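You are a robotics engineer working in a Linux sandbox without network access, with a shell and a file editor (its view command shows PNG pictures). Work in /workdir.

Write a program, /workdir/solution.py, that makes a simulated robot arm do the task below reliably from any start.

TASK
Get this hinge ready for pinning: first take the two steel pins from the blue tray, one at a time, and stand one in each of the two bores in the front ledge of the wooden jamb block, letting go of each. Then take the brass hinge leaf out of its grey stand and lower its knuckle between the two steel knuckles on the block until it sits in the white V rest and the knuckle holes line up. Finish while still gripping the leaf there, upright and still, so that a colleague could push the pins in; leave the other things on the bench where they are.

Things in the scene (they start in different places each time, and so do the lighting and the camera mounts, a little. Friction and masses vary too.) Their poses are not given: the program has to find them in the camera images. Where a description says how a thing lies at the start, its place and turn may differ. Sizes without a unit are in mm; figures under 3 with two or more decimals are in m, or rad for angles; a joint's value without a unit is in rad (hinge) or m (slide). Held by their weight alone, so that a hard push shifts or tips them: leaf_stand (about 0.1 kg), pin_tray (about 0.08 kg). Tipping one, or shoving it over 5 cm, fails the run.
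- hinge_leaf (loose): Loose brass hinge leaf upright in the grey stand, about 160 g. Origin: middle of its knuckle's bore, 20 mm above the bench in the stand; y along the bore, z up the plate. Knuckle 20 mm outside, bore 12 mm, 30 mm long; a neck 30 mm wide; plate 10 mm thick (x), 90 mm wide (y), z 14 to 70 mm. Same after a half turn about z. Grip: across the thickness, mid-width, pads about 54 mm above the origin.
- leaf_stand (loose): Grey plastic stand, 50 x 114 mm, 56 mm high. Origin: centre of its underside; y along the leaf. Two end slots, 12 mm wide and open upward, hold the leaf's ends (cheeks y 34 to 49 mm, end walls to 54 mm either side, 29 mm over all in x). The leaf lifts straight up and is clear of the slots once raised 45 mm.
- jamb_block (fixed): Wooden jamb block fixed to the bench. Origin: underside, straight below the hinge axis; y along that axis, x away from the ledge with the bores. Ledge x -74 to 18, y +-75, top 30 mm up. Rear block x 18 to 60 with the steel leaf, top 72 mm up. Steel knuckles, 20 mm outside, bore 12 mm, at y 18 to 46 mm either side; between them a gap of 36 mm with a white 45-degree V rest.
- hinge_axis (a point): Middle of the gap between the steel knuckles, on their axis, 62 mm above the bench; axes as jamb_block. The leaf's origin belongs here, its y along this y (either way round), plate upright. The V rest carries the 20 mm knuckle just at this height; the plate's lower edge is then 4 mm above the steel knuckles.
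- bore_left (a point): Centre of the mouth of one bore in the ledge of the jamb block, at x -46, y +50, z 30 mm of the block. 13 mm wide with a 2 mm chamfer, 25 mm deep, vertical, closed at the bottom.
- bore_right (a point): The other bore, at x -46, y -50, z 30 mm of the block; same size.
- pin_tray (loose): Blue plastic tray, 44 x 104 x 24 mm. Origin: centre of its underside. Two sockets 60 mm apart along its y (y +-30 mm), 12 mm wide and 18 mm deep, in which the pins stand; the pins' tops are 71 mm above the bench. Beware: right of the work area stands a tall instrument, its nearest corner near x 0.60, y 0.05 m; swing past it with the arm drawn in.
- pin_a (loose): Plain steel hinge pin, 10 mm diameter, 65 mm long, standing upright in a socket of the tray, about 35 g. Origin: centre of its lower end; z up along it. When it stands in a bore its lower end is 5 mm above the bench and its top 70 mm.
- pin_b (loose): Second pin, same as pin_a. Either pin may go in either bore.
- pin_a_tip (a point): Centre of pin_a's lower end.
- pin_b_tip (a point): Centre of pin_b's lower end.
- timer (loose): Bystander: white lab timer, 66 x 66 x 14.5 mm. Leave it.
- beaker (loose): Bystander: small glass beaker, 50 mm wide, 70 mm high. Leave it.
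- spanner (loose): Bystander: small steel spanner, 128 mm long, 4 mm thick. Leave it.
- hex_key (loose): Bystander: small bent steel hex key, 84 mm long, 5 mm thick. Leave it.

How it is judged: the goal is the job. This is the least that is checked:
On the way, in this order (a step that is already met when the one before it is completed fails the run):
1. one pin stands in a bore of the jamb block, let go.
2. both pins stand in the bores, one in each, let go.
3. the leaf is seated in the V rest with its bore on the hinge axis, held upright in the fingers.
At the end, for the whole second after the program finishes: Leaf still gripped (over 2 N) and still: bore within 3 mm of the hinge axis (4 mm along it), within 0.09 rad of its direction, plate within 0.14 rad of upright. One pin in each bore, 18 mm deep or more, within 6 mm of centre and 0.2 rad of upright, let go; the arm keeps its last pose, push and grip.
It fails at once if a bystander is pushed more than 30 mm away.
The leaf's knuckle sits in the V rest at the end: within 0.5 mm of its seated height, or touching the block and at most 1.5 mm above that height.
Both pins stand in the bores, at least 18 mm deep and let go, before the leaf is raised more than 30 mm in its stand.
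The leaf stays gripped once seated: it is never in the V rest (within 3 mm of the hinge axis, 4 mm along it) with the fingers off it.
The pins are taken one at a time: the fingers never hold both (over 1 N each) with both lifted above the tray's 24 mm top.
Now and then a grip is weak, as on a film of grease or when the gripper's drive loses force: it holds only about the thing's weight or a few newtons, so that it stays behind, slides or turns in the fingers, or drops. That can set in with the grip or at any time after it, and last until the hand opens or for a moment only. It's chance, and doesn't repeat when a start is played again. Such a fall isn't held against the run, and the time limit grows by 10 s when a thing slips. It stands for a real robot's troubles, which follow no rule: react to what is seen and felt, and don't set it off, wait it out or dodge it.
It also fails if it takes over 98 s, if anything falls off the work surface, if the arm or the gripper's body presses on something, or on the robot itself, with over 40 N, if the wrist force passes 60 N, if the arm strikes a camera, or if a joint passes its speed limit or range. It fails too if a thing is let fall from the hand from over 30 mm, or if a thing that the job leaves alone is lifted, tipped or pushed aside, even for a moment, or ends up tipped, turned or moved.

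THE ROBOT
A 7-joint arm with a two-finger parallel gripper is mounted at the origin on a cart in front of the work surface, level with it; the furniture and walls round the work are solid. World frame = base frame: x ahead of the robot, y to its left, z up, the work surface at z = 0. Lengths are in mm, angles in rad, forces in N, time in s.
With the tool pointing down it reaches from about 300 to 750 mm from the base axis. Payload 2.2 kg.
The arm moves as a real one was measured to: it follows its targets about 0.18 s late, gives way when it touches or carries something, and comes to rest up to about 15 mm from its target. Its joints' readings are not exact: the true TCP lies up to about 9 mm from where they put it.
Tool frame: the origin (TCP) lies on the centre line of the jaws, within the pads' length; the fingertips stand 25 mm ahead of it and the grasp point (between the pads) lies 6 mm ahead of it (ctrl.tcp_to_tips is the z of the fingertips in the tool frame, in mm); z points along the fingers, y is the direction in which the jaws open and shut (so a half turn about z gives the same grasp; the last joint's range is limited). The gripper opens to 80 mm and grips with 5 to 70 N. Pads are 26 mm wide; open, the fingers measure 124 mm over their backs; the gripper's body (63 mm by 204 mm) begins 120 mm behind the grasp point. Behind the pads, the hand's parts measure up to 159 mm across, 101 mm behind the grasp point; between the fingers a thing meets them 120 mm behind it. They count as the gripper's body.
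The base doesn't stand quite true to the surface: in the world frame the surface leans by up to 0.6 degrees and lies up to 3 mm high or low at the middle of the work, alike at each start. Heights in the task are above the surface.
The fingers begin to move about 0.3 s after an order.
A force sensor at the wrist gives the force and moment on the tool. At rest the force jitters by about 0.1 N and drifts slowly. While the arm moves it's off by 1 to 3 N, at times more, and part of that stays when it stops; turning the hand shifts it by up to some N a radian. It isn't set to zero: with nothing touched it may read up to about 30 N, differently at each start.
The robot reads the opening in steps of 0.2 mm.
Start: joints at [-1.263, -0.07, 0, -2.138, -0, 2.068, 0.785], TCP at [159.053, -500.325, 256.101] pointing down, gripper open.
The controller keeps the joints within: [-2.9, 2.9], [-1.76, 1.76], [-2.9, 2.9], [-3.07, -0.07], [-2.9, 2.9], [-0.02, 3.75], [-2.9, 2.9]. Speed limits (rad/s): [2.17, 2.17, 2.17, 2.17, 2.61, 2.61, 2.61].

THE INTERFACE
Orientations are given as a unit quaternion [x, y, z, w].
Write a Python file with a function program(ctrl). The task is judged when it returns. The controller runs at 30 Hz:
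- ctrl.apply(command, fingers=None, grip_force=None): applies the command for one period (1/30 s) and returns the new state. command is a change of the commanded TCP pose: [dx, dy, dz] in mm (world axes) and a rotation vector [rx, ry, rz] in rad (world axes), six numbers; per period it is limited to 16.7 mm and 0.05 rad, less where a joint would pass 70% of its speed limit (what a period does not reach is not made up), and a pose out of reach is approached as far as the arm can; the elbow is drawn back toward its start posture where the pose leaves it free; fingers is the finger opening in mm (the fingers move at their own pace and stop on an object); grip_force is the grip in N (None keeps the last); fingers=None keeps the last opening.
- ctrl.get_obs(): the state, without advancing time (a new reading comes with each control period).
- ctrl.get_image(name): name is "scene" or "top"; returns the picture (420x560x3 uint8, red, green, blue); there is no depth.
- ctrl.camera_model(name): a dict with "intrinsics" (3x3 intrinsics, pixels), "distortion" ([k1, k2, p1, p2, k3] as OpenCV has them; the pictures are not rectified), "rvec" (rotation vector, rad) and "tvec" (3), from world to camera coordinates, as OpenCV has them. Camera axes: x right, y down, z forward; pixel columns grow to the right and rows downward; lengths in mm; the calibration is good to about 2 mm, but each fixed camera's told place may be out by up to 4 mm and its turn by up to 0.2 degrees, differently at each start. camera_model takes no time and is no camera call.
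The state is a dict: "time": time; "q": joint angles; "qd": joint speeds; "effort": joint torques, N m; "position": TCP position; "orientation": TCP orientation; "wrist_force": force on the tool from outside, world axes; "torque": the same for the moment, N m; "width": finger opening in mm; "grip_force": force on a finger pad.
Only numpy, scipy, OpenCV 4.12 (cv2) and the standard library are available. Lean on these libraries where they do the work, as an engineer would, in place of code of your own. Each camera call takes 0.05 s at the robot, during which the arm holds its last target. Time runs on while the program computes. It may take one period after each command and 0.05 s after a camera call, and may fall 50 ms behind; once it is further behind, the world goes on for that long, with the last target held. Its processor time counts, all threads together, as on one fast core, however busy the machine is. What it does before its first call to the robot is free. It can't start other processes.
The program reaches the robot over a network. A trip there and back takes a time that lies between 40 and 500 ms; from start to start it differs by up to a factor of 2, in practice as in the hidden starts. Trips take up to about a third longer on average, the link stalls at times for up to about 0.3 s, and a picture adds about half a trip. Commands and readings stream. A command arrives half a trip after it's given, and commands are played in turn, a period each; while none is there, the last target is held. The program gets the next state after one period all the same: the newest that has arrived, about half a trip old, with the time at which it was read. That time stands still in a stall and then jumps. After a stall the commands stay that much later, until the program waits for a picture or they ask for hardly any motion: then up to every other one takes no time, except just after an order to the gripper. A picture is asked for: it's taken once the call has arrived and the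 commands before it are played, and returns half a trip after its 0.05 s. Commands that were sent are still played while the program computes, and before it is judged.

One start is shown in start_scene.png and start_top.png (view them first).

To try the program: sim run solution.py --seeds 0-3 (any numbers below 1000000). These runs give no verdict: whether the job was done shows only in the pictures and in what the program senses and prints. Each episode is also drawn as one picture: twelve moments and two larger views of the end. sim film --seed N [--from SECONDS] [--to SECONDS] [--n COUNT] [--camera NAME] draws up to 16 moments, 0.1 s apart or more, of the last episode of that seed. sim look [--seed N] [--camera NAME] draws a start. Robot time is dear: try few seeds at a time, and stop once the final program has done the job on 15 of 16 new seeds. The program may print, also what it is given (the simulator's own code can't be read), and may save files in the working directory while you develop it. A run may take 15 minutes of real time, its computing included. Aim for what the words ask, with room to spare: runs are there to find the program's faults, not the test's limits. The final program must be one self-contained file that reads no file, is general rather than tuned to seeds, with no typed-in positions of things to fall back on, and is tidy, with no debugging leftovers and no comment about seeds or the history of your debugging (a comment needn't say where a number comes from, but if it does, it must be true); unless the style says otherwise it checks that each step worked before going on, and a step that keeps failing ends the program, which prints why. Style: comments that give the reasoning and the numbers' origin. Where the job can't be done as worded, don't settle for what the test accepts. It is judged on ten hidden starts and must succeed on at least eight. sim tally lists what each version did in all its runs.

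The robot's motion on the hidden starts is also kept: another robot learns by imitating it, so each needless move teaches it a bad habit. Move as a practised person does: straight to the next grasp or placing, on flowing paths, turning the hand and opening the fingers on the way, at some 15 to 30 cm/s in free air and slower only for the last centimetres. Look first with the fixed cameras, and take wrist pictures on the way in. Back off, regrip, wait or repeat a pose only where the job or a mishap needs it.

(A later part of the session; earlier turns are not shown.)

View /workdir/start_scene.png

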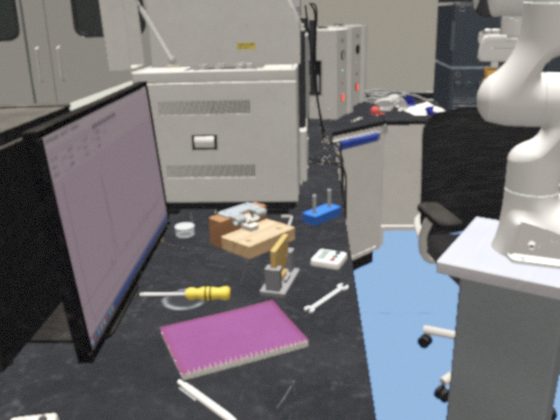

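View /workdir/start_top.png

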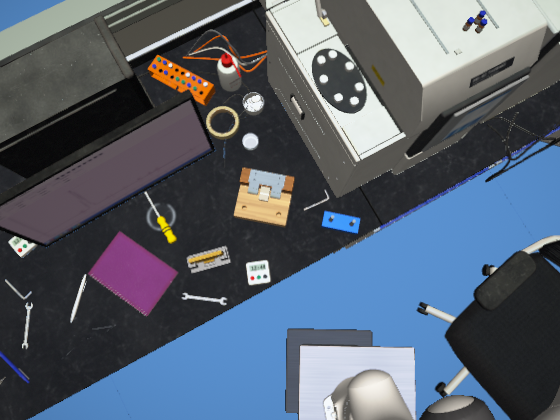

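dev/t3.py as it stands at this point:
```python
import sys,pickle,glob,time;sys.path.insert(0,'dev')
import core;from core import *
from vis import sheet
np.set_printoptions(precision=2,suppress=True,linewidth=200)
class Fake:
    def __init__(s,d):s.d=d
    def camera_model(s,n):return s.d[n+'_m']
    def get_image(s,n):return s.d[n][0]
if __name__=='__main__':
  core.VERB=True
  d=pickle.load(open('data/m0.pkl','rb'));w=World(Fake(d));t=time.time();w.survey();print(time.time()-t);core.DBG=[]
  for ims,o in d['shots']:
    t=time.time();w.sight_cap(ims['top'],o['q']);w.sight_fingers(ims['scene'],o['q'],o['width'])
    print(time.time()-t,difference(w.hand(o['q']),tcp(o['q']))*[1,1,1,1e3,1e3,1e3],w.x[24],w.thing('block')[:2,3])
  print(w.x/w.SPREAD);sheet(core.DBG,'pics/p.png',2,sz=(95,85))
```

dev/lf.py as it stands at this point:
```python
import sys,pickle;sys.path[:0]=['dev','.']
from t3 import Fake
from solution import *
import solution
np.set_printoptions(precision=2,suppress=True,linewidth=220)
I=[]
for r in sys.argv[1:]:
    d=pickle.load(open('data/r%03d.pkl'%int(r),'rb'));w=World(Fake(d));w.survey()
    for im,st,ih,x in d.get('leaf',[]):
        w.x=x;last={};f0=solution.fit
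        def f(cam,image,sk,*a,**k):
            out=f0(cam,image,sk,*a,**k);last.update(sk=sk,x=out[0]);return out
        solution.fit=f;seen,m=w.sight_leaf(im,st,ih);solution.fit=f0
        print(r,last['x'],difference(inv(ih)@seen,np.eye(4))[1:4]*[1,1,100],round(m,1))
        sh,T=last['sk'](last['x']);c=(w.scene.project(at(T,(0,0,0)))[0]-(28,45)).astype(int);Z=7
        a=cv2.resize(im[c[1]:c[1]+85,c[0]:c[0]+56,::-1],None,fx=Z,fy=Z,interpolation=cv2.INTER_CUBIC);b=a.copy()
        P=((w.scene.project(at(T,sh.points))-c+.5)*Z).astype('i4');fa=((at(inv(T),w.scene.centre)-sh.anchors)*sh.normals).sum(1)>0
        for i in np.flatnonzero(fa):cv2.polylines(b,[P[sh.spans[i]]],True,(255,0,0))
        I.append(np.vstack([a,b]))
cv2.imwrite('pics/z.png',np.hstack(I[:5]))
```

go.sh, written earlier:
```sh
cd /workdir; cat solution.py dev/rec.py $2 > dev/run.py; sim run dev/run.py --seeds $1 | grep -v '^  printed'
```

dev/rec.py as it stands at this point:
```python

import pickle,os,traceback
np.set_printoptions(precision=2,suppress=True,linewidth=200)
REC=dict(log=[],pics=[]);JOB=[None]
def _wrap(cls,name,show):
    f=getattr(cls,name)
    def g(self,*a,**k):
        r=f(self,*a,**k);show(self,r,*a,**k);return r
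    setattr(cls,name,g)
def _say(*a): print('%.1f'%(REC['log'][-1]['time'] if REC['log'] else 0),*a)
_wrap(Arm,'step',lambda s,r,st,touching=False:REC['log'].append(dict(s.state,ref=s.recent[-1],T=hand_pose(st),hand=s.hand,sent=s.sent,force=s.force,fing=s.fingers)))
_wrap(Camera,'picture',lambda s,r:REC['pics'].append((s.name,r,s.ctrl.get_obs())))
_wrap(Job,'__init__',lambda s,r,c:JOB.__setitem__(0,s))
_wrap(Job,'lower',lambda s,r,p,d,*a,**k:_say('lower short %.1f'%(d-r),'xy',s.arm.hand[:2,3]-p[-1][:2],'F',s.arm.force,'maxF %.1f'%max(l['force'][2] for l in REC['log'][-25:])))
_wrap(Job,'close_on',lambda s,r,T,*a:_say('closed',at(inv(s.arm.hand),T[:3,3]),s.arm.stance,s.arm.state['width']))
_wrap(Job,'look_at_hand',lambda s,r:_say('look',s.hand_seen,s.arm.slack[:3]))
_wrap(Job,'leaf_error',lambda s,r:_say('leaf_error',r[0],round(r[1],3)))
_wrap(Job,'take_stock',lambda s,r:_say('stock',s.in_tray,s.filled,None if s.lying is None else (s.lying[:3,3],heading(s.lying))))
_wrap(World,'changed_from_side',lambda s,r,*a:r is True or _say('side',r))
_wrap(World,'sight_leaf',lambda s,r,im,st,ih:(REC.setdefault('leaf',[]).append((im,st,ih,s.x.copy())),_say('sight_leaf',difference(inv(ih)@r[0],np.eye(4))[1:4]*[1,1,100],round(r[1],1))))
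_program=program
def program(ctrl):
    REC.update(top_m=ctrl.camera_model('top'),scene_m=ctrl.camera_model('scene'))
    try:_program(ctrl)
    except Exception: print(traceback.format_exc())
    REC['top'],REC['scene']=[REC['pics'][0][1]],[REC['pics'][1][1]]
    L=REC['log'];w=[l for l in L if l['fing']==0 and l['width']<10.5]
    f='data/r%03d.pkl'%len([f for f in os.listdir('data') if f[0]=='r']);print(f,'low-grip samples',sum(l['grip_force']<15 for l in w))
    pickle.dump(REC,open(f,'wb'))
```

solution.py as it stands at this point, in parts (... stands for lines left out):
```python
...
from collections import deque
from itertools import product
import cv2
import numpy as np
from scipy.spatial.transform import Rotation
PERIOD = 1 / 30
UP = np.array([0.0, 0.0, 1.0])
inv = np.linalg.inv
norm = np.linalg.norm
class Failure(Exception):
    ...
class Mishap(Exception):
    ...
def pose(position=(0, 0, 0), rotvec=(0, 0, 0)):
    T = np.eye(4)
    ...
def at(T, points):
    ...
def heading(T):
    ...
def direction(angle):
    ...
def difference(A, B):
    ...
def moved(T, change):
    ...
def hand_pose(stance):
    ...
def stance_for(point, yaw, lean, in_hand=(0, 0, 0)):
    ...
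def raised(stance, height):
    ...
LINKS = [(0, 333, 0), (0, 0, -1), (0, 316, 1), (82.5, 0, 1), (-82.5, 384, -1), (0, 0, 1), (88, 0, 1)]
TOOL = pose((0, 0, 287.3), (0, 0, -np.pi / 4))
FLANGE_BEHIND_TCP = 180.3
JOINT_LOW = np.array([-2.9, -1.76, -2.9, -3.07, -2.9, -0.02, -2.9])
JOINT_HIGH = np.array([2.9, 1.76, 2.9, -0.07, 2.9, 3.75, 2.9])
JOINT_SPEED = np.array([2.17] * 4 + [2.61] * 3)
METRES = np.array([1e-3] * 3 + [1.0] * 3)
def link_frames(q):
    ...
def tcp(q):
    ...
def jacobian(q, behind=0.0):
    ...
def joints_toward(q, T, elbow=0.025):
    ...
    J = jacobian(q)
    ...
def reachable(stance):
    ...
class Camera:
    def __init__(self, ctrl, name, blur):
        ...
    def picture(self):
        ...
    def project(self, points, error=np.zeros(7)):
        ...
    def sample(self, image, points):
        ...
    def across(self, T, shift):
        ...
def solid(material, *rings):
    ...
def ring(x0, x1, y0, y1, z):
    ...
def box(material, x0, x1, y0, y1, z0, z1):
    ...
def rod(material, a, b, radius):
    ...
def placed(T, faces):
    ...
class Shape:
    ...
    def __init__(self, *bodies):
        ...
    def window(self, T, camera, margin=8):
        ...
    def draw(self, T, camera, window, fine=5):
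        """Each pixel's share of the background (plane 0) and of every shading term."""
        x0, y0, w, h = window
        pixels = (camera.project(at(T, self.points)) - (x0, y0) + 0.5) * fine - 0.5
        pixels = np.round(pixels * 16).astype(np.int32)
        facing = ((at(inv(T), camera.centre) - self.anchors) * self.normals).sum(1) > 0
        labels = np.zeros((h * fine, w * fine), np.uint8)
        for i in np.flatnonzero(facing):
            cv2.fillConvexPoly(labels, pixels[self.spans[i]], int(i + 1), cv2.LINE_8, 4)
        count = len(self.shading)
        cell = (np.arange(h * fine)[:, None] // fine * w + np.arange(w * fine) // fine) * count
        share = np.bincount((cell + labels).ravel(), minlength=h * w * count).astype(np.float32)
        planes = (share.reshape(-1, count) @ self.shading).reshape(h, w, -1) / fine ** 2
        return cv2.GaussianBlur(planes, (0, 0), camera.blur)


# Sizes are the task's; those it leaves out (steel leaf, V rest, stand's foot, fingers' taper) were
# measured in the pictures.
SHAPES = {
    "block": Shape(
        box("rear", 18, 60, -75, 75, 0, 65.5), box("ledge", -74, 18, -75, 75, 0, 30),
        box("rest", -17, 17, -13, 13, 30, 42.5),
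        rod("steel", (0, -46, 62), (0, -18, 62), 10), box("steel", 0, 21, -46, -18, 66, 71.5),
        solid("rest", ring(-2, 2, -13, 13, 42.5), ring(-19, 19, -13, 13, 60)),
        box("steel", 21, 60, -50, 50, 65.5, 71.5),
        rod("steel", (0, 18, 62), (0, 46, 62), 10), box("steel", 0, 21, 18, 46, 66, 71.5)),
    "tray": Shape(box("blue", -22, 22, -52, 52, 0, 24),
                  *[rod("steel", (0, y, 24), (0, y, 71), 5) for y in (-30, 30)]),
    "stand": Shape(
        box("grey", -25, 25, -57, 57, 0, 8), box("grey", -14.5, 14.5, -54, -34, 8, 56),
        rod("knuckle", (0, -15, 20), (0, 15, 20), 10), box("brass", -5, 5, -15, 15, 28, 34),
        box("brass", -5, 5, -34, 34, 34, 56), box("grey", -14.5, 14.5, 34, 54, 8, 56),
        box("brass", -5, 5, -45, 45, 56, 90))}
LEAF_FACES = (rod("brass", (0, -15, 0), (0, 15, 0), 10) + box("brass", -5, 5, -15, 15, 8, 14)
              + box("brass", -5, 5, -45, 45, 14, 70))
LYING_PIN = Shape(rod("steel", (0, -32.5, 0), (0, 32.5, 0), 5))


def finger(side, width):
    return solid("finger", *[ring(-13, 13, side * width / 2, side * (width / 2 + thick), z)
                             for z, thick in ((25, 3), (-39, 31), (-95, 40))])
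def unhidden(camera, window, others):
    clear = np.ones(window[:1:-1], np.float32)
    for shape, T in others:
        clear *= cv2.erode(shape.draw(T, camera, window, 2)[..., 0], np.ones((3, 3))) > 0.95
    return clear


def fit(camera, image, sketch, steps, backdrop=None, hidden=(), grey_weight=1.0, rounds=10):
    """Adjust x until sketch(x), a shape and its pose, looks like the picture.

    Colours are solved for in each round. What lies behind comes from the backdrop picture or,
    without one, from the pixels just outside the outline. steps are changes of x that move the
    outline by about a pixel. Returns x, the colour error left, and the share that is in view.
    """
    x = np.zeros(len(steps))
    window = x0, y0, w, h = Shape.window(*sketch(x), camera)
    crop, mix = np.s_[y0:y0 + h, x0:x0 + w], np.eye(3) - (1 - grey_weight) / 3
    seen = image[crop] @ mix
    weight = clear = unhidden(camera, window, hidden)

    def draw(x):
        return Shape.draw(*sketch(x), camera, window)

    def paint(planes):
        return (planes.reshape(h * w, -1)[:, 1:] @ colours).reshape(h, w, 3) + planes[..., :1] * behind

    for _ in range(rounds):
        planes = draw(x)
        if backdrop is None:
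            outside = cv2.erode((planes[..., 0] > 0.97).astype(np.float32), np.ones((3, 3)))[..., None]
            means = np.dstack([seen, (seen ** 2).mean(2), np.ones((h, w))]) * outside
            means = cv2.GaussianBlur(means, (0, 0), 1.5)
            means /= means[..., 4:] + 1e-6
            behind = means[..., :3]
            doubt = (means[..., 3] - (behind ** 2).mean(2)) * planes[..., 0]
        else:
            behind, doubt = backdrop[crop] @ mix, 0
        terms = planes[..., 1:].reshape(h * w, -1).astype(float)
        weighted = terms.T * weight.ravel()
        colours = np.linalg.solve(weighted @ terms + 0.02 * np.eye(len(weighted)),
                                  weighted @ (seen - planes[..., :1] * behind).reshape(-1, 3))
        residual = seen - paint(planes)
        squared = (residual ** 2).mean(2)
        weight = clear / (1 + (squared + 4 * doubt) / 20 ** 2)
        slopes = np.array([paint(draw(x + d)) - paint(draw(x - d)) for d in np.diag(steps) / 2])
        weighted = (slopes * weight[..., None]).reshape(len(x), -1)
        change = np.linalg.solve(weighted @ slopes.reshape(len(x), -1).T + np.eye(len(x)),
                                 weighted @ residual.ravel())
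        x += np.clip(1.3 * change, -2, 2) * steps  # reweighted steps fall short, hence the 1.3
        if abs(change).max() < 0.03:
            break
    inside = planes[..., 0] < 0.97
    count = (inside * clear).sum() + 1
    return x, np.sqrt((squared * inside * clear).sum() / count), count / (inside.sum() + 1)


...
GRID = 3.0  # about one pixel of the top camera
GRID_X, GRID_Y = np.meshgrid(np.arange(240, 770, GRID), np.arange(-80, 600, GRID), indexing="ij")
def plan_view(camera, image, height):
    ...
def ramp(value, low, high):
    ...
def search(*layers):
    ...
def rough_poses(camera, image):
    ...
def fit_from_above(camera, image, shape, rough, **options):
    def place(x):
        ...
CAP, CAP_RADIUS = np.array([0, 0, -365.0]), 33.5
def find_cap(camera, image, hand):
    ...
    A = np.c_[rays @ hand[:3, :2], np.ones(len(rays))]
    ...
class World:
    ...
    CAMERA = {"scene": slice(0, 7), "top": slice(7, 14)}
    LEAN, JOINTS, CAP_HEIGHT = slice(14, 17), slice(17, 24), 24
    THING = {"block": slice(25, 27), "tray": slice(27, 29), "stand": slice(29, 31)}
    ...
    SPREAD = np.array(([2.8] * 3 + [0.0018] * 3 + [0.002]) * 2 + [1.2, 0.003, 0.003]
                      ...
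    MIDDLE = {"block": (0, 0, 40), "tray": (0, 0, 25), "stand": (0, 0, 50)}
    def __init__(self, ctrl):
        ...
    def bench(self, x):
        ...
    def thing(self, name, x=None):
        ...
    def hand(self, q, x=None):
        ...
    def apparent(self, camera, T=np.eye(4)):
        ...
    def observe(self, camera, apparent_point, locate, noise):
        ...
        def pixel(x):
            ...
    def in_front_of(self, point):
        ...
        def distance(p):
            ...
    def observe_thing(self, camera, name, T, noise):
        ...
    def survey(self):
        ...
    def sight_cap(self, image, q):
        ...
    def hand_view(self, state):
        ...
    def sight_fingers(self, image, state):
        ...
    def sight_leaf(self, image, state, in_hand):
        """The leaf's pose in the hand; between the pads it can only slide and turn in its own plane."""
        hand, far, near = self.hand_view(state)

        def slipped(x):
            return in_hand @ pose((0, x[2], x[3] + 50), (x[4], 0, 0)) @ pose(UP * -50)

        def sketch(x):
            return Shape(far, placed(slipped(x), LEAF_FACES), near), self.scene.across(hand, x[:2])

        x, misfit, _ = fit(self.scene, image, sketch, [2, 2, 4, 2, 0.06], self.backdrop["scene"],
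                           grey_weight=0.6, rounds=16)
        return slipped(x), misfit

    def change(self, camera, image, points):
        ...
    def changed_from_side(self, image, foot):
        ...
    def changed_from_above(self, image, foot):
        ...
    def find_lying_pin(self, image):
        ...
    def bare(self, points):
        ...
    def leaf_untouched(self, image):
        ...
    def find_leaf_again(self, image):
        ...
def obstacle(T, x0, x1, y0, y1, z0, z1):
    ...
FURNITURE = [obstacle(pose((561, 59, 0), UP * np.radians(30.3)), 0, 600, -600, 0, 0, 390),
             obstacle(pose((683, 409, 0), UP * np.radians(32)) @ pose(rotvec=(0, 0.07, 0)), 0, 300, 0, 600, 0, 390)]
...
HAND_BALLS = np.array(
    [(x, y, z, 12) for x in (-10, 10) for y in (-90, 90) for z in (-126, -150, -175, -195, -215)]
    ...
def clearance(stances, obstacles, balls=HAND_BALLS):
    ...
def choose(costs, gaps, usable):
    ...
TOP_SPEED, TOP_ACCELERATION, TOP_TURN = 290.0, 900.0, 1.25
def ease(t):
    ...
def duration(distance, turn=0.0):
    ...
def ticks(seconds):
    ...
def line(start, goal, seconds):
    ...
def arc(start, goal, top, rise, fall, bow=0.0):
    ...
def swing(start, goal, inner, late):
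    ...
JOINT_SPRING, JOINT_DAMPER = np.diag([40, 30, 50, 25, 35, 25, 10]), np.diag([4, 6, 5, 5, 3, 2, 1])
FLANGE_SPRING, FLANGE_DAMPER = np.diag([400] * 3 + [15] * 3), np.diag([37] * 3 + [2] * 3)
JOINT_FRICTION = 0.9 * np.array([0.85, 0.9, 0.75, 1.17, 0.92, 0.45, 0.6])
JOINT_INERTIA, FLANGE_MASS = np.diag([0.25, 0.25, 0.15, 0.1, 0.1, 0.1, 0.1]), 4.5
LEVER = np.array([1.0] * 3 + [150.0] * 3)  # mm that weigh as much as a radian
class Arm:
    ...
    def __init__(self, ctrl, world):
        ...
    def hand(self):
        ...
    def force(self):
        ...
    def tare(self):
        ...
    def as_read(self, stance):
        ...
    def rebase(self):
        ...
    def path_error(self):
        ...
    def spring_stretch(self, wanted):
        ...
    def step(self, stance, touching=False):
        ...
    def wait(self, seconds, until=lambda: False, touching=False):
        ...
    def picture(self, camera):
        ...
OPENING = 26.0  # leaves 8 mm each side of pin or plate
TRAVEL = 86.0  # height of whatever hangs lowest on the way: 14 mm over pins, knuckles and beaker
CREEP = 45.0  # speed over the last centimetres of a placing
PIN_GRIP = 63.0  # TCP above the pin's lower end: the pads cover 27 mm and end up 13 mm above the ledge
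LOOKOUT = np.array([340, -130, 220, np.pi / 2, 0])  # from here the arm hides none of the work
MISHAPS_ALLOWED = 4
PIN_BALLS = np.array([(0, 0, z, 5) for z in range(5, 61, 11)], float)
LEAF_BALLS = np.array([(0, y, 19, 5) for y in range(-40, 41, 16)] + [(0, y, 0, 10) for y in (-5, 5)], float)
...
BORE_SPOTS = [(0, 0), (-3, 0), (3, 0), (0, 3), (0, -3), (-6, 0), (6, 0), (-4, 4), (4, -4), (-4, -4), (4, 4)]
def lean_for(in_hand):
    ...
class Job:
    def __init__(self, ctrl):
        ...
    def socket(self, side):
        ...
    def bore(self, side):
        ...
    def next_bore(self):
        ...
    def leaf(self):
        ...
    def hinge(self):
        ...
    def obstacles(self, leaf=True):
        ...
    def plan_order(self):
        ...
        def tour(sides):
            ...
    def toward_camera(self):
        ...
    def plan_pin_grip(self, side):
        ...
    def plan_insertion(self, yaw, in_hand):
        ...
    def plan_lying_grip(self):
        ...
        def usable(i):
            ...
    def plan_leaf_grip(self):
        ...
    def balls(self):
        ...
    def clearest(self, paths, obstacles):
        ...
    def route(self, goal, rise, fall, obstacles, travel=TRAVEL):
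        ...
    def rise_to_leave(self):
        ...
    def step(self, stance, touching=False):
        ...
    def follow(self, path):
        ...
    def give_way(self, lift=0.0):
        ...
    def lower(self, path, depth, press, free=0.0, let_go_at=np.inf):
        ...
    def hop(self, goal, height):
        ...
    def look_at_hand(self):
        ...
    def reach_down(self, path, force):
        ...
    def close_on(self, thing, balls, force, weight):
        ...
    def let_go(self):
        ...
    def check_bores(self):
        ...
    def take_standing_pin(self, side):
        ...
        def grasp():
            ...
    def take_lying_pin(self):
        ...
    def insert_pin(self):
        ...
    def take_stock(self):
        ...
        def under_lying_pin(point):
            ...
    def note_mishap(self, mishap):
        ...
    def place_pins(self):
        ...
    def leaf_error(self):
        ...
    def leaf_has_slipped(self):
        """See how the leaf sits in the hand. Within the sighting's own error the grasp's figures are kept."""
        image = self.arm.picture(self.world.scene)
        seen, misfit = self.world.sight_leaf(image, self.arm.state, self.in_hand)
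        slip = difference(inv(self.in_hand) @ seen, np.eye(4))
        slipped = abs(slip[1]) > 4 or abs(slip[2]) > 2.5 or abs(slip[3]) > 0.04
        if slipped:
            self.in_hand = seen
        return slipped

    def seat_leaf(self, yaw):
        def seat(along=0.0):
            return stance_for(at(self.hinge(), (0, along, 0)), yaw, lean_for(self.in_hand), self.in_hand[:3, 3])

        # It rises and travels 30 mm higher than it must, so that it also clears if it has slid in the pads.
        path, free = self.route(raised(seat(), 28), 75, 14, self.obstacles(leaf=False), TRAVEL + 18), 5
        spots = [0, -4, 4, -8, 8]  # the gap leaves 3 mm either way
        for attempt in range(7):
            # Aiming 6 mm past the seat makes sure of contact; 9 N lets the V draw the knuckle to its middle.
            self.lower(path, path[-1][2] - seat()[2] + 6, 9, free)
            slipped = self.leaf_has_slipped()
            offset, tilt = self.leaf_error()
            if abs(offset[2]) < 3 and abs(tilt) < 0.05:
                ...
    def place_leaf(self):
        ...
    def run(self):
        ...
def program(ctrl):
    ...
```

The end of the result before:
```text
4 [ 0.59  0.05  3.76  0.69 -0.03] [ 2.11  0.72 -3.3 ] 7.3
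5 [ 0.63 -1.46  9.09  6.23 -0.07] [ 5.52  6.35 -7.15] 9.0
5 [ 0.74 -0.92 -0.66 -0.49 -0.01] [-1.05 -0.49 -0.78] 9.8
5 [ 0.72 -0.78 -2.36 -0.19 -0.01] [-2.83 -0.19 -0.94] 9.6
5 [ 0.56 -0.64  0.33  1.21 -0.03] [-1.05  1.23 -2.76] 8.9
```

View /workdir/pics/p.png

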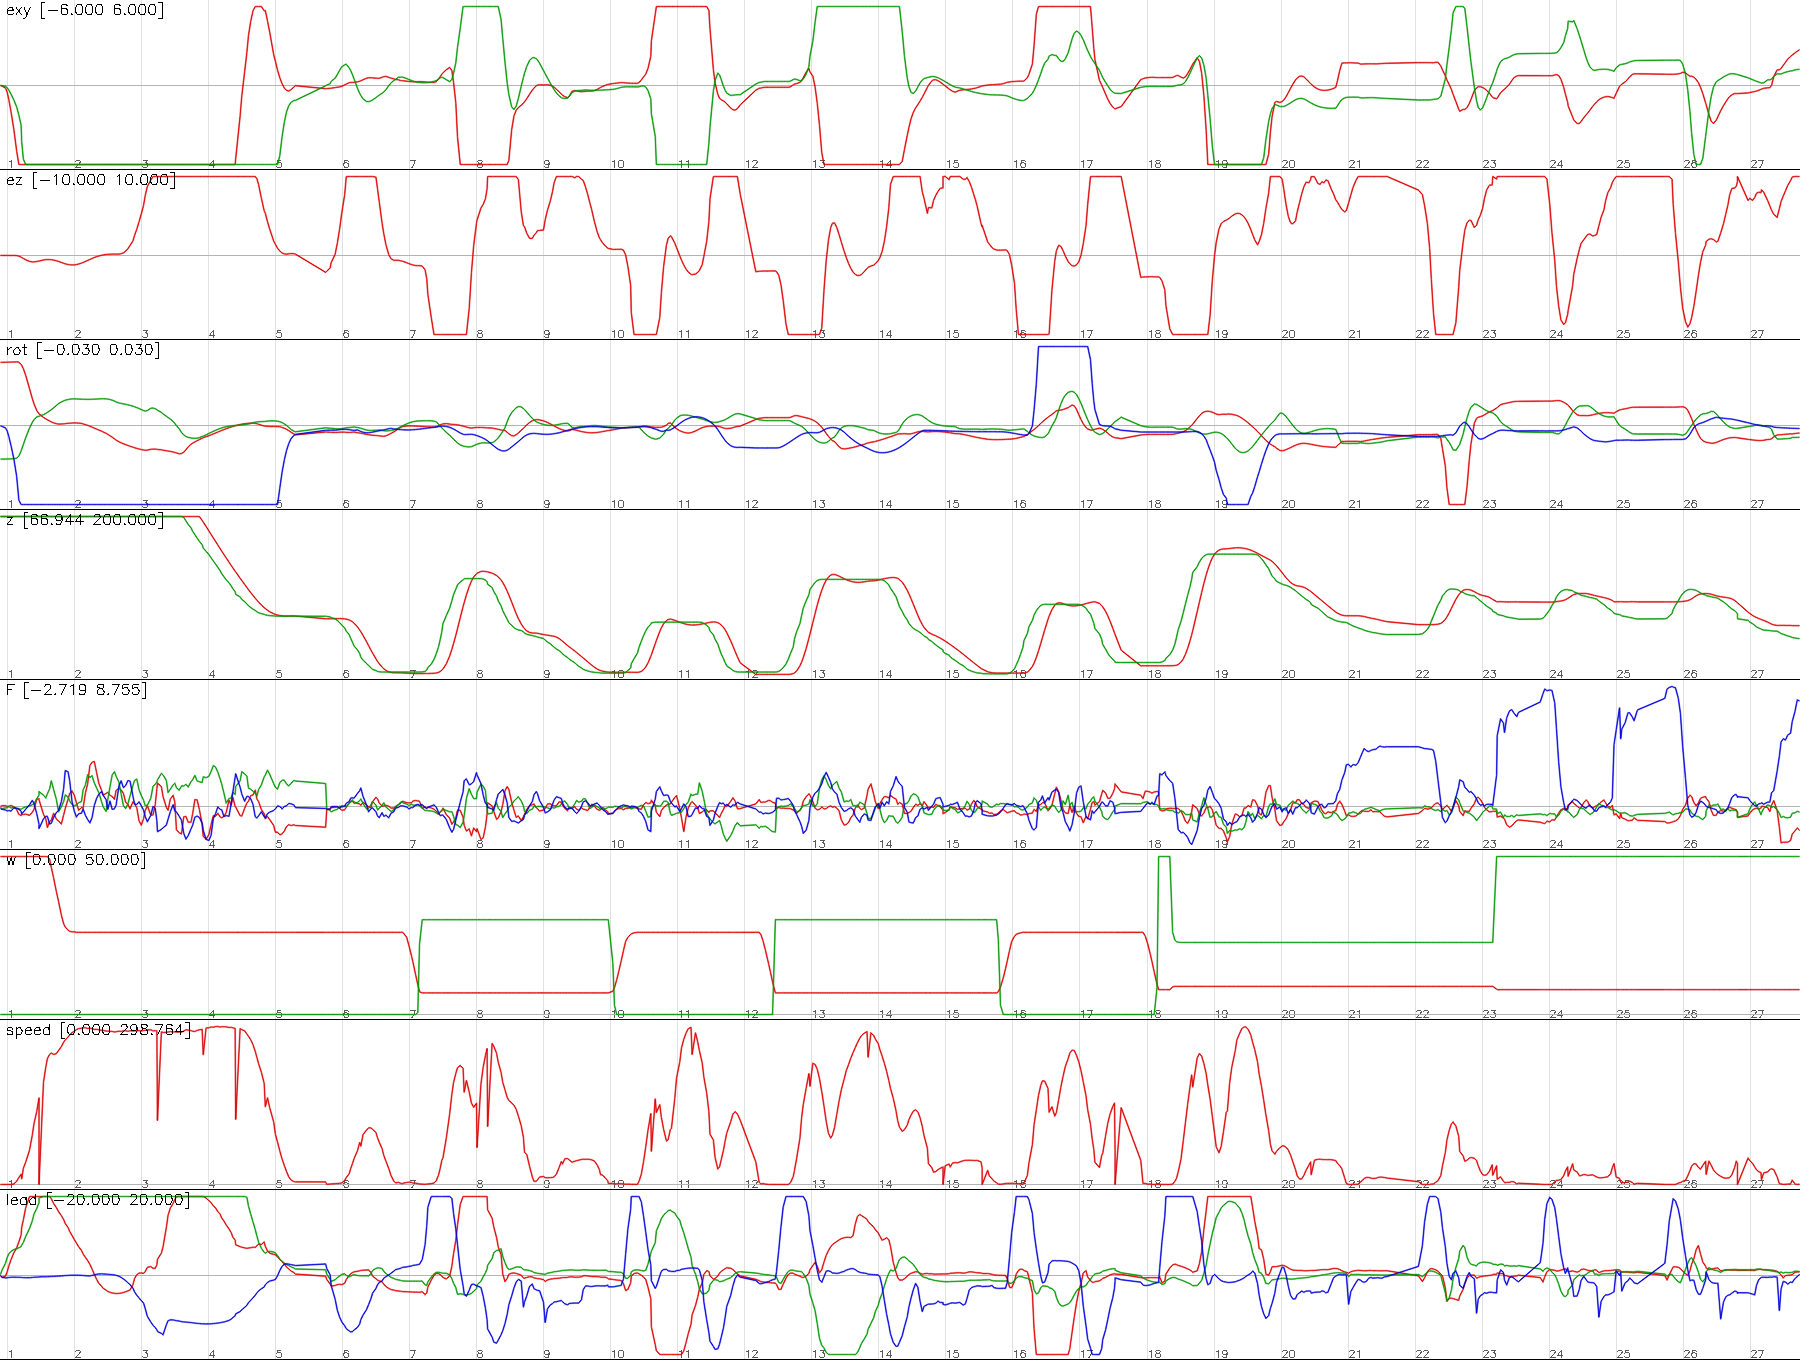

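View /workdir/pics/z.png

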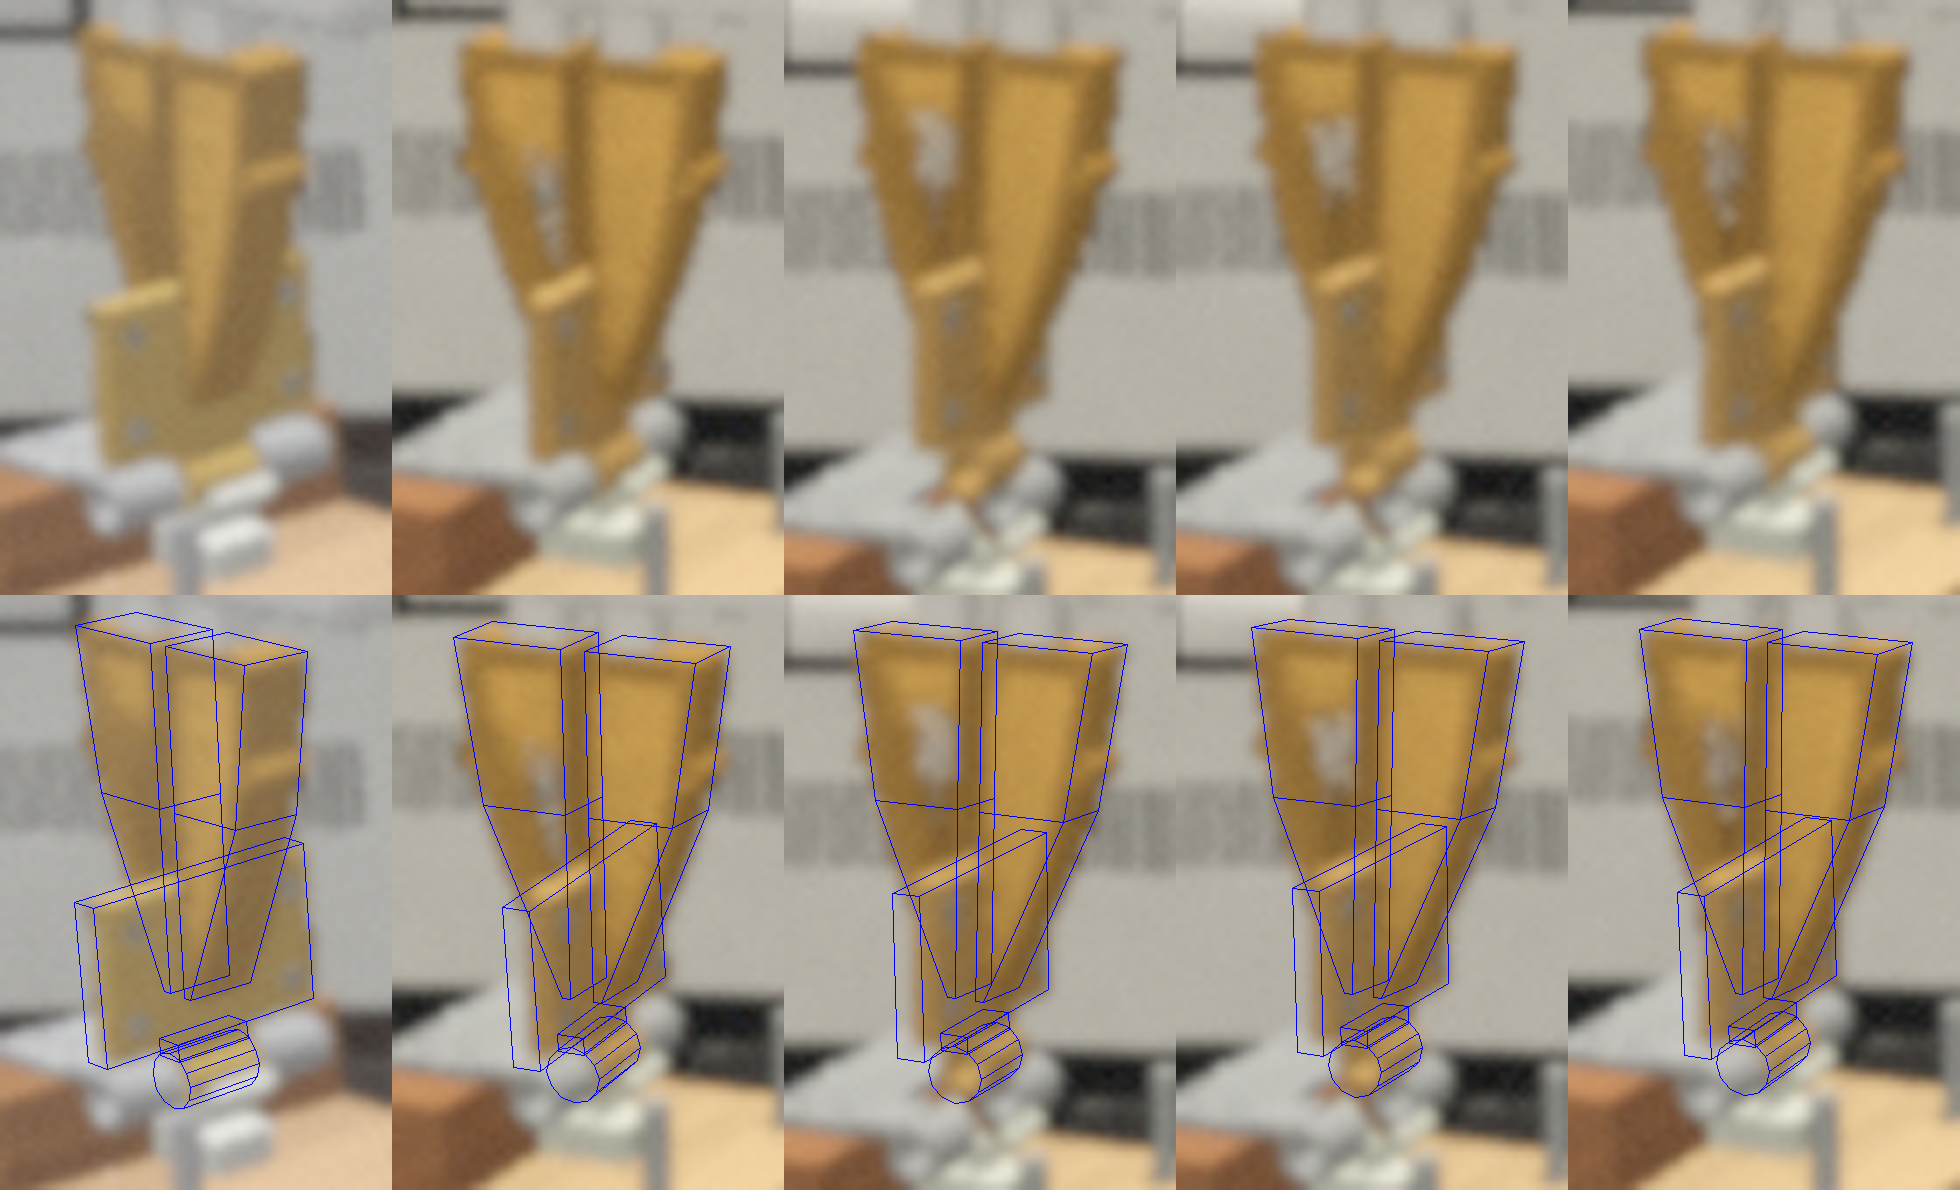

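```bash
cd /workdir; cat > dev/lf2.py <<'E'
import sys,pickle;sys.path[:0]=['dev','.']
from t3 import Fake
from solution import *
np.set_printoptions(precision=0,suppress=True,linewidth=250)
I=[]
for r in (4,5):
    d=pickle.load(open('data/r%03d.pkl'%r,'rb'));w=World(Fake(d));w.survey();im,st,ih,x=d['leaf'][0];w.x=x
    H,far,near=w.hand_view(st);print(np.degrees([heading(H),heading(w.thing('block')),heading(w.thing('stand'))]))
    for img,T,z in((im,H@ih,25),(w.backdrop['scene'],w.apparent(w.scene,w.thing('stand')@pose(UP*20)),50)):
        uv=w.scene.project(at(T,[(5,45,z),(-5,45,z),(-5,-45,z)]));print((uv*10).ravel())
        u=int(uv[0,0])-4;print(u,(img[int(uv[0,1]),u:u+12].astype(int)).T);u=int(uv[2,0])-6;print(u,img[int(uv[2,1]),u:u+12].astype(int).T)
E
python3 dev/lf2.py
```

```text
[ 77. -12.  -4.]
[2135. 1963. 2161. 1972. 2458. 1884.]
209 [[176 183 192 197 196 189 178 166 159 154 149 140]
 [176 183 193 198 195 181 163 146 136 135 135 132]
 [177 184 193 198 192 169 136 103  91  99 111 119]]
239 [[152 151 150 148 144 144 148 163 172 175 176 174]
 [130 132 132 136 133 128 137 159 170 174 175 173]
 [ 88  91 102 114 111 102 117 149 164 169 171 169]]
[3041. 1990. 3076. 1997. 3284. 1901.]
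300 [[ 73  69  68  83 120 148 167 166 158 146 143 146]
 [ 71  68  65  78 104 129 143 143 134 126 126 127]
 [ 69  67  65  70  79  85  93  93  90  84  86  87]]
322 [[146 147 145 143 137 132 113  91  72  64  68  66]
 [125 125 127 127 122 118 101  84  69  65  68  66]
 [ 81  83  86  94  91  88  76  70  67  64  67  65]]
[101.  11.   6.]
[2289. 1976. 2327. 1982. 2505. 1873.]
224 [[194 195 196 195 194 189 176 166 161 158 150 144]
 [193 195 195 194 193 184 162 139 128 126 121 116]
 [186 188 188 188 185 175 142 101  78  74  76  79]]
244 [[132 129 130 134 131 127 141 166 177 181 182 181]
 [102  98 101 108 111 112 130 158 173 176 177 177]
 [ 51  52  57  73  85  90 113 148 161 166 167 167]]
[2990. 2072. 3029. 2079. 3200. 1968.]
294 [[ 62  53  62  61  78 113 141 154 155 148 143 144]
 [ 62  52  62  59  69  91 112 121 121 118 111 113]
 [ 58  50  58  56  59  64  69  72  72  69  65  69]]
313 [[146 142 142 139 134 129 120  95  68  59  57  53]
 [114 112 114 112 113 110 102  79  62  57  55  55]
 [ 67  66  69  69  81  83  75  59  55  54  51  53]]
```

```bash
cd /workdir; cat > dev/ed.py <<'E'
class Ed:
    def __init__(s,f='/workdir/solution.py'):s.f=f;s.s=open(f).read()
    def __call__(s,a,b):
        assert s.s.count(a)==1,(s.s.count(a),a)
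        s.s=s.s.replace(a,b);open(s.f,'w').write(s.s)
E
python3 - <<'E'
import sys;sys.path.insert(0,'dev')
from ed import Ed
rep=Ed()
rep('''def fit(camera, image, sketch, steps, backdrop=None, hidden=(), grey_weight=1.0, rounds=10):''','''GREY_AND_HUE = np.array([(1, 1, 1), (1, 0, -1), (1, -2, 1)]).T / np.sqrt([3, 2, 6])


def fit(camera, image, sketch, steps, backdrop=None, hidden=(), grey_weight=1.0, one_hue=False, rounds=10):''')
rep('''    Colours are solved for in each round. What lies behind comes from the backdrop picture or,
    without one, from the pixels just outside the outline. steps are changes of x that move the
    outline by about a pixel. Returns x, the colour error left, and the share that is in view.
''','''    Colours are solved for in each round; with one_hue a material's faces differ only in brightness.
    What lies behind comes from the backdrop picture or, without one, from the pixels just outside
    the outline. steps are changes of x that move the outline by about a pixel. Returns x, the
    colour error left, and the share of the shape that is in view.
''')
rep("np.eye(3) - (1 - grey_weight) / 3","GREY_AND_HUE * [grey_weight, 1, 1]")
rep('''        colours = np.linalg.solve(weighted @ terms + 0.02 * np.eye(len(weighted)),
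                                  weighted @ (seen - planes[..., :1] * behind).reshape(-1, 3))
''','''        A = weighted @ terms + 0.02 * np.eye(len(weighted))
        b = weighted @ (seen - planes[..., :1] * behind).reshape(-1, 3)
        colours = np.linalg.solve(A, b)
        if one_hue:
            colours[:, 1:] = 0
            colours[::4, 1:] = np.linalg.solve(A[::4, ::4], b[::4, 1:])
''')
rep('''LEAF_FACES = (rod("brass", (0, -15, 0), (0, 15, 0), 10) + box("brass", -5, 5, -15, 15, 8, 14)
              + box("brass", -5, 5, -45, 45, 14, 70))''','''PLATE = box("brass", -5, 5, -15, 15, 8, 14) + box("brass", -5, 5, -45, 45, 14, 70)  # the V hides the knuckle''')
rep("LEAF_FACES","PLATE")
rep("grey_weight=0.6, rounds=16","grey_weight=0.5, one_hue=True, rounds=12")
E
python3 dev/lf.py 4 5; cat > dev/lf3.py <<'E'
import sys,pickle,time;sys.path[:0]=['dev','.']
from t3 import Fake
from solution import *
np.set_printoptions(precision=2,suppress=True,linewidth=250)
for r in (1,2,3):
    d=pickle.load(open('data/r%03d.pkl'%r,'rb'));w=World(Fake(d));w.survey();S=d['shots']
    w.sight_cap(S[0][1],S[0][2]['q']);w.sight_fingers(S[0][3],S[0][4])
    f=inv(w.hand(S[9][4]['q']))@w.thing('stand')@pose(UP*20);ih=inv(hand_pose((0,0,0,np.pi/2,lean_for(f))));ih[:3,3]=f[:3,3]*[1,0,1]
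    for k in(10,11):
      for dz,ro in((0,0),(10,0),(22,0),(-10,0),(0,.2),(10,-.3)):
        t=time.time();s,m=w.sight_leaf(S[k][3],S[k][4],ih@pose((0,0,dz+50),(ro,0,0))@pose(UP*-50));print(r,S[k][0],dz,ro,difference(inv(ih)@s,np.eye(4))[1:4]*[1,1,100],round(m,1),round(time.time()-t,2))
E
OMP_NUM_THREADS=1 python3 dev/lf3.py
```

```text
4 [ 0.14  1.93  0.39  1.63 -0.02] [-0.49  1.64 -1.76] 7.7
5 [ 0.08 -0.05 -2.97  6.15 -0.03] [-4.32  6.17 -2.7 ] 9.3
5 [ 0.18  0.33 -9.01 -0.72 -0.03] [-10.47  -0.7   -2.92] 10.0
5 [ 0.19  0.6  -7.57 -1.83 -0.12] [-13.69  -1.45 -12.27] 10.1
5 [  0.07   0.47 -11.14   0.43   0.03] [-9.88  0.44  2.51] 9.0
1 V 0 0 [-0.71  0.66 -0.79] 7.4 0.16
1 V 10 0 [-0.57  0.79 -0.52] 7.4 0.3
1 V 22 0 [-1.27  1.08 -2.12] 6.8 0.19
1 V -10 0 [-0.71  0.75 -0.84] 7.4 0.21
1 V 0 0.2 [-0.78  0.95 -1.04] 7.4 0.29
1 V 10 -0.3 [-0.7   0.73 -0.79] 7.4 0.31
1 end 0 0 [-0.55  1.3  -1.29] 7.4 0.3
1 end 10 0 [-0.63  1.1  -1.39] 7.5 0.11
1 end 22 0 [-1.09  0.97 -3.02] 7.0 0.19
1 end -10 0 [-0.53  1.26 -1.31] 7.5 0.28
1 end 0 0.2 [-0.55  1.06 -1.23] 7.5 0.12
1 end 10 -0.3 [-0.58  1.09 -1.22] 7.5 0.2
2 V 0 0 [-2.55 -2.1  -5.58] 9.8 0.18
2 V 10 0 [-2.36 -2.01 -4.4 ] 9.7 0.17
2 V 22 0 [-1.95 -1.74 -6.78] 9.3 0.33
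2 V -10 0 [ -8.37  -3.4  -19.95] 10.1 0.26
2 V 0 0.2 [-2.62 -2.1  -5.82] 9.8 0.34
2 V 10 -0.3 [-33.77  10.73 -79.92] 9.8 0.33
2 end 0 0 [-3.48 -0.11 -4.9 ] 9.4 0.11
2 end 10 0 [-3.16 -0.4  -3.92] 9.4 0.24
2 end 22 0 [-4.93 -0.62 -9.03] 9.5 0.28
2 end -10 0 [-3.47 -0.39 -4.06] 9.4 0.31
2 end 0 0.2 [-2.76 -0.29 -3.93] 9.4 0.16
2 end 10 -0.3 [-3.18 -0.12 -3.7 ] 9.4 0.31
3 V 0 0 [-0.31  0.67 -1.41] 9.4 0.21
3 V 10 0 [-0.22  0.61 -1.35] 9.4 0.21
3 V 22 0 [-0.97  0.82 -3.29] 8.8 0.25
3 V -10 0 [-0.27  0.66 -1.38] 9.4 0.21
3 V 0 0.2 [-0.27  0.73 -1.43] 9.4 0.31
3 V 10 -0.3 [-0.25  0.58 -1.44] 9.4 0.26
3 end 0 0 [-0.41  0.64 -1.29] 9.3 0.11
3 end 10 0 [-0.33  0.7  -1.39] 9.3 0.14
3 end 22 0 [-1.04  0.88 -3.39] 9.0 0.25
3 end -10 0 [-0.32  0.82 -1.3 ] 9.3 0.16
3 end 0 0.2 [-0.32  0.51 -1.14] 9.2 0.26
3 end 10 -0.3 [-0.36  1.02 -1.39] 9.3 0.31
```

```bash
cd /workdir; python3 - <<'E'
import sys;sys.path.insert(0,'dev')
from ed import Ed
rep=Ed()
rep('''PLATE = box("brass", -5, 5, -15, 15, 8, 14) + box("brass", -5, 5, -45, 45, 14, 70)  # the V hides the knuckle''',
'''# The held leaf, without the knuckle that the V hides. Against the bright instrument it looks 2 mm thinner.
PLATE = box("brass", -4, 4, -15, 15, 8, 14) + box("brass", -4, 4, -44.5, 44.5, 14, 70)''')
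E
python3 dev/lf.py 4 5;python3 dev/lf3.py | grep -E ' (0|10) 0 '
```

```text
4 [ 0.18  1.78  0.11  1.17 -0.01] [-0.61  1.17 -1.44] 7.5
5 [ 0.13 -0.07 -2.21  5.62 -0.02] [-3.28  5.63 -2.14] 9.0
5 [ 0.21  0.38 -8.41 -1.14  0.02] [-7.54 -1.14  1.74] 9.7
5 [ 0.21  0.62 -9.04 -0.75 -0.04] [-11.08  -0.7   -4.08] 9.8
5 [  0.08   0.45 -10.6   -0.     0.03] [-8.96  0.02  3.28] 8.8
1 V 0 0 [-0.74  0.47 -0.6 ] 7.3 0.31
1 V 10 0 [-0.68  0.44 -0.47] 7.3 0.18
1 end 0 0 [-0.73  0.94 -1.28] 7.3 0.14
1 end 10 0 [-0.7   0.96 -1.21] 7.3 0.17
2 V 0 0 [-1.73 -2.77 -2.62] 9.6 0.16
2 V 10 0 [-1.77 -2.6  -2.86] 9.6 0.18
2 end 0 0 [-2.51 -0.7  -3.68] 9.1 0.23
2 end 10 0 [-2.31 -0.7  -3.4 ] 9.1 0.19
3 V 0 0 [-0.73  0.47 -1.01] 9.3 0.4
3 V 10 0 [-0.64  0.47 -0.85] 9.3 0.34
3 end 0 0 [-0.54  0.58 -0.88] 9.1 0.1
3 end 10 0 [-0.58  0.7  -0.95] 9.1 0.12
```

```bash
cd /workdir; python3 - <<'E'
import sys;sys.path.insert(0,'dev')
from ed import Ed
rep=Ed()
rep('''        """See how the leaf sits in the hand. Within the sighting's own error the grasp's figures are kept."""
''','''        """See how the leaf sits in the hand. Within the sighting's own error the grasp's figures are kept.

        That error grows, for a shift along the plate and for a turn, as the camera sees it more edge-on.
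        """
''')
rep('''        seen, misfit = self.world.sight_leaf(image, self.arm.state, self.in_hand)
        slip = difference(inv(self.in_hand) @ seen, np.eye(4))
        slipped = abs(slip[1]) > 4 or abs(slip[2]) > 2.5 or abs(slip[3]) > 0.04
        if slipped:
            self.in_hand = seen
        return slipped
''','''        seen, misfit = self.world.sight_leaf(image, self.arm.state, self.in_hand)
        _, along, up, turn = difference(inv(self.in_hand) @ seen, np.eye(4))[:4]
        view = at(inv(self.hinge()), self.world.scene.centre)
        face_on = abs(view[0]) / norm(view)
        if abs(along) * face_on > 2.5 or abs(turn) * face_on > 0.03:
            self.in_hand = seen
        elif abs(up) > 3:
            self.in_hand = self.in_hand @ pose(UP * up)
        else:
            return False
        return True
''')
rep("if abs(offset[2]) < 3 and abs(tilt) < 0.05:","if -6 < offset[2] < 3.5 and abs(tilt) < 0.07 and (slipped or self.arm.force[2] > 2):")
rep=Ed('dev/rec.py')
rep("print(f,'low-grip samples',sum(l['grip_force']<15 for l in w))","""print(f)
    prev=None
    for l in L:
        k=(round(l['grip_force']/6),round(l['width']/3))
        if l['fing']==0 and l['width']<10.5:
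            if prev is not None and k!=prev and n>2:print('   grip change t=%.1f F=%.1f w=%.1f z=%.0f'%(l['time'],l['grip_force'],l['width'],l['hand'][2,3]))
            n=0 if prev is None else n+1;prev=k
        else:prev=None""")
E
bash dev/go.sh 33,49,70,21
```

```text
seed 33: ran (25.83 s, 0.57 s of it while the program computed)
  peaks (forces smoothed over 0.04 s; joint_speed as a share of its limit): {'wrist_N': 11.29, 'joint_speed': 0.41}
    5.7 look True [ 0.17 -0.35 -0.25]
    7.6 closed [-0.13 -0.48 62.57] [491.55 478.32  69.     2.22   0.  ] 6.840000000000001
    10.8 lower short 1.2 xy [0.18 0.28] F [ 0.66 -0.11 -0.87] maxF 0.3
    13.5 closed [ 0.08 -1.69 61.77] [482.   419.08  69.     2.22   0.  ] 6.840000000000001
    17.0 lower short 1.4 xy [0.38 0.24] F [-0.19 -0.29 -0.91] maxF 0.5
    20.6 closed [-29.21  -0.76  47.07] [509.4   65.74  77.     1.28  -0.56] 7.866
    24.1 lower short 5.2 xy [-0.37  0.63] F [-2.35 -2.    7.26] maxF 8.0
    24.1 sight_leaf [-0.5   0.55 -3.36] 7.3
    24.1 leaf_error [-0.33  1.27 -0.95] -0.008
    Done: both pins stand in their bores and the leaf is held in the V rest.
    data/r007.pkl
seed 49: ran (36.28 s, 1.52 s of it while the program computed)
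  peaks (forces smoothed over 0.04 s; joint_speed as a share of its limit): {'wrist_N': 7.86, 'joint_speed': 0.54}
    5.4 look True [ 0.67 -0.    0.13]
    7.1 closed [-0.25 -0.2  62.19] [540.67 421.63  69.     2.21   0.  ] 6.840000000000001
    10.2 lower short 1.4 xy [-0.03  0.14] F [-0.31  0.07 -0.29] maxF 0.3
    13.0 closed [-1.07 -1.46 62.12] [548.76 362.17  69.     2.21   0.  ] 6.840000000000001
    16.0 lower short 1.1 xy [-0.07 -0.09] F [ 0.11 -0.67 -0.45] maxF 0.6
    18.9 closed [19.09  0.36 51.82] [503.22  47.86  77.     1.57   0.56] 7.866
    22.6 lower short 5.6 xy [0.46 0.85] F [-1.21  1.12  6.97] maxF 7.0
    22.6 sight_leaf [-2.38 10.49 -3.86] 10.7
    22.6 leaf_error [ 0.85  0.63 10.03] 0.002
    25.0 lower short 16.1 xy [0.67 0.51] F [-1.26  0.44  7.01] maxF 7.0
    25.0 sight_leaf [-2.55 -0.53 -3.53] 10.6
    25.0 leaf_error [ 0.94  0.48 10.04] 0.002
    26.8 lower short 35.3 xy [ 0.41 -0.57] F [-0.83 -0.01  6.43] maxF 6.4
    26.8 sight_leaf [-2.09 -4.82 -1.89] 11.1
    26.8 leaf_error [ 0.58 -4.65 24.4 ] 0.003
    28.8 lower short 11.2 xy [0.71 0.81] F [-0.85  0.23  6.47] maxF 8.6
    28.8 sight_leaf [-2.22  4.43 -3.53] 10.8
    28.8 leaf_error [0.96 0.74 9.66] 0.001
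    30.9 lower short 15.7 xy [0.74 0.71] F [-1.35  0.01  6.85] maxF 7.0
    30.9 sight_leaf [-2.98 -0.56 -4.08] 10.7
    30.9 leaf_error [0.94 0.7  9.65] -0.0
    32.7 lower short 34.9 xy [ 0.69 -1.09] F [-1.11  0.72  6.68] maxF 7.4
    32.7 sight_leaf [-2.52 -4.84 -2.04] 11.1
    32.7 leaf_error [ 0.77 -5.01 24.06] -0.0
    34.6 lower short 10.8 xy [0.88 0.62] F [-1.82 -0.24  7.6 ] maxF 8.2
    34.6 sight_leaf [-2.67  4.74 -3.96] 10.7
    34.6 leaf_error [0.96 0.67 9.57] 0.001
    Stopped: the leaf does not go down into the V rest
    data/r009.pkl
seed 70: ran (25.53 s, 0.59 s of it while the program computed)
  peaks (forces smoothed over 0.04 s; joint_speed as a share of its limit): {'wrist_N': 6.96, 'joint_speed': 0.56}
    5.0 look True [0.34 0.16 0.02]
    7.0 closed [-0.55 -0.32 62.02] [499.49 322.62  69.     2.22   0.  ] 7.182
    10.2 lower short 0.9 xy [ 0.27 -0.16] F [ 0.05 -0.11  0.43] maxF 3.6
    11.8 side None
    12.5 closed [-0.06 -1.08 60.86] [505.23 382.34  69.     2.22   0.  ] 5.301
    15.7 lower short 1.3 xy [ 0.28 -0.54] F [0.45 0.48 0.22] maxF 0.7
    19.4 closed [-1.3  -0.31 55.12] [490.54  75.83  77.     1.01  -0.21] 8.037
    23.7 lower short 5.7 xy [1.2 0.1] F [-1.16 -0.9   6.47] maxF 6.5
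    23.7 sight_leaf [-1.23 -0.53 -1.97] 11.0
    23.7 leaf_error [ 1.38 -0.15 -0.41] -0.001
    Done: both pins stand in their bores and the leaf is held in the V rest.
    data/r008.pkl
       grip change t=8.4 F=16.7 w=6.2 z=125
       grip change t=8.5 F=3.9 w=8.4 z=119
       grip change t=8.5 F=2.7 w=8.7 z=115
       grip change t=8.5 F=8.9 w=7.4 z=110
       grip change t=8.6 F=30.1 w=4.8 z=107
seed 21: ran (24.06 s, 0.56 s of it while the program computed)
  peaks (forces smoothed over 0.04 s; joint_speed as a share of its limit): {'wrist_N': 8.29, 'joint_speed': 0.47}
    4.7 look True [ 1.1  -0.01  1.88]
    6.5 closed [11.75 -0.12 60.42] [509.01  34.78  69.     2.43   0.21] 7.182
    9.8 lower short 1.0 xy [-0.24 -0.07] F [ 0.4   0.54 -0.45] maxF 1.1
    12.8 closed [10.83  0.9  59.45] [518.38  94.04  69.     2.17   0.21] 7.011000000000001
    16.4 lower short 1.4 xy [ 1.2  -0.77] F [ 0.39 -0.09 -0.93] maxF 0.6
    19.2 closed [ 1.02 -2.76 54.31] [362.02 314.19  77.     1.41   0.  ] 8.037
    22.4 lower short 5.9 xy [ 0.73 -1.25] F [-1.17 -0.94  6.52] maxF 7.2
    22.4 sight_leaf [-2.38  1.16 -2.96] 10.2
    22.4 leaf_error [ 1.15 -1.3  -0.16] 0.003
    Done: both pins stand in their bores and the leaf is held in the V rest.
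    data/r006.pkl
seed 21 drawn, picture: /workdir/pics/film_30_21.png
seed 33 drawn, picture: /workdir/pics/film_30_33.png
seed 49 drawn, picture: /workdir/pics/film_30_49.png
seed 70 drawn, picture: /workdir/pics/film_30_70.png
4 run
```

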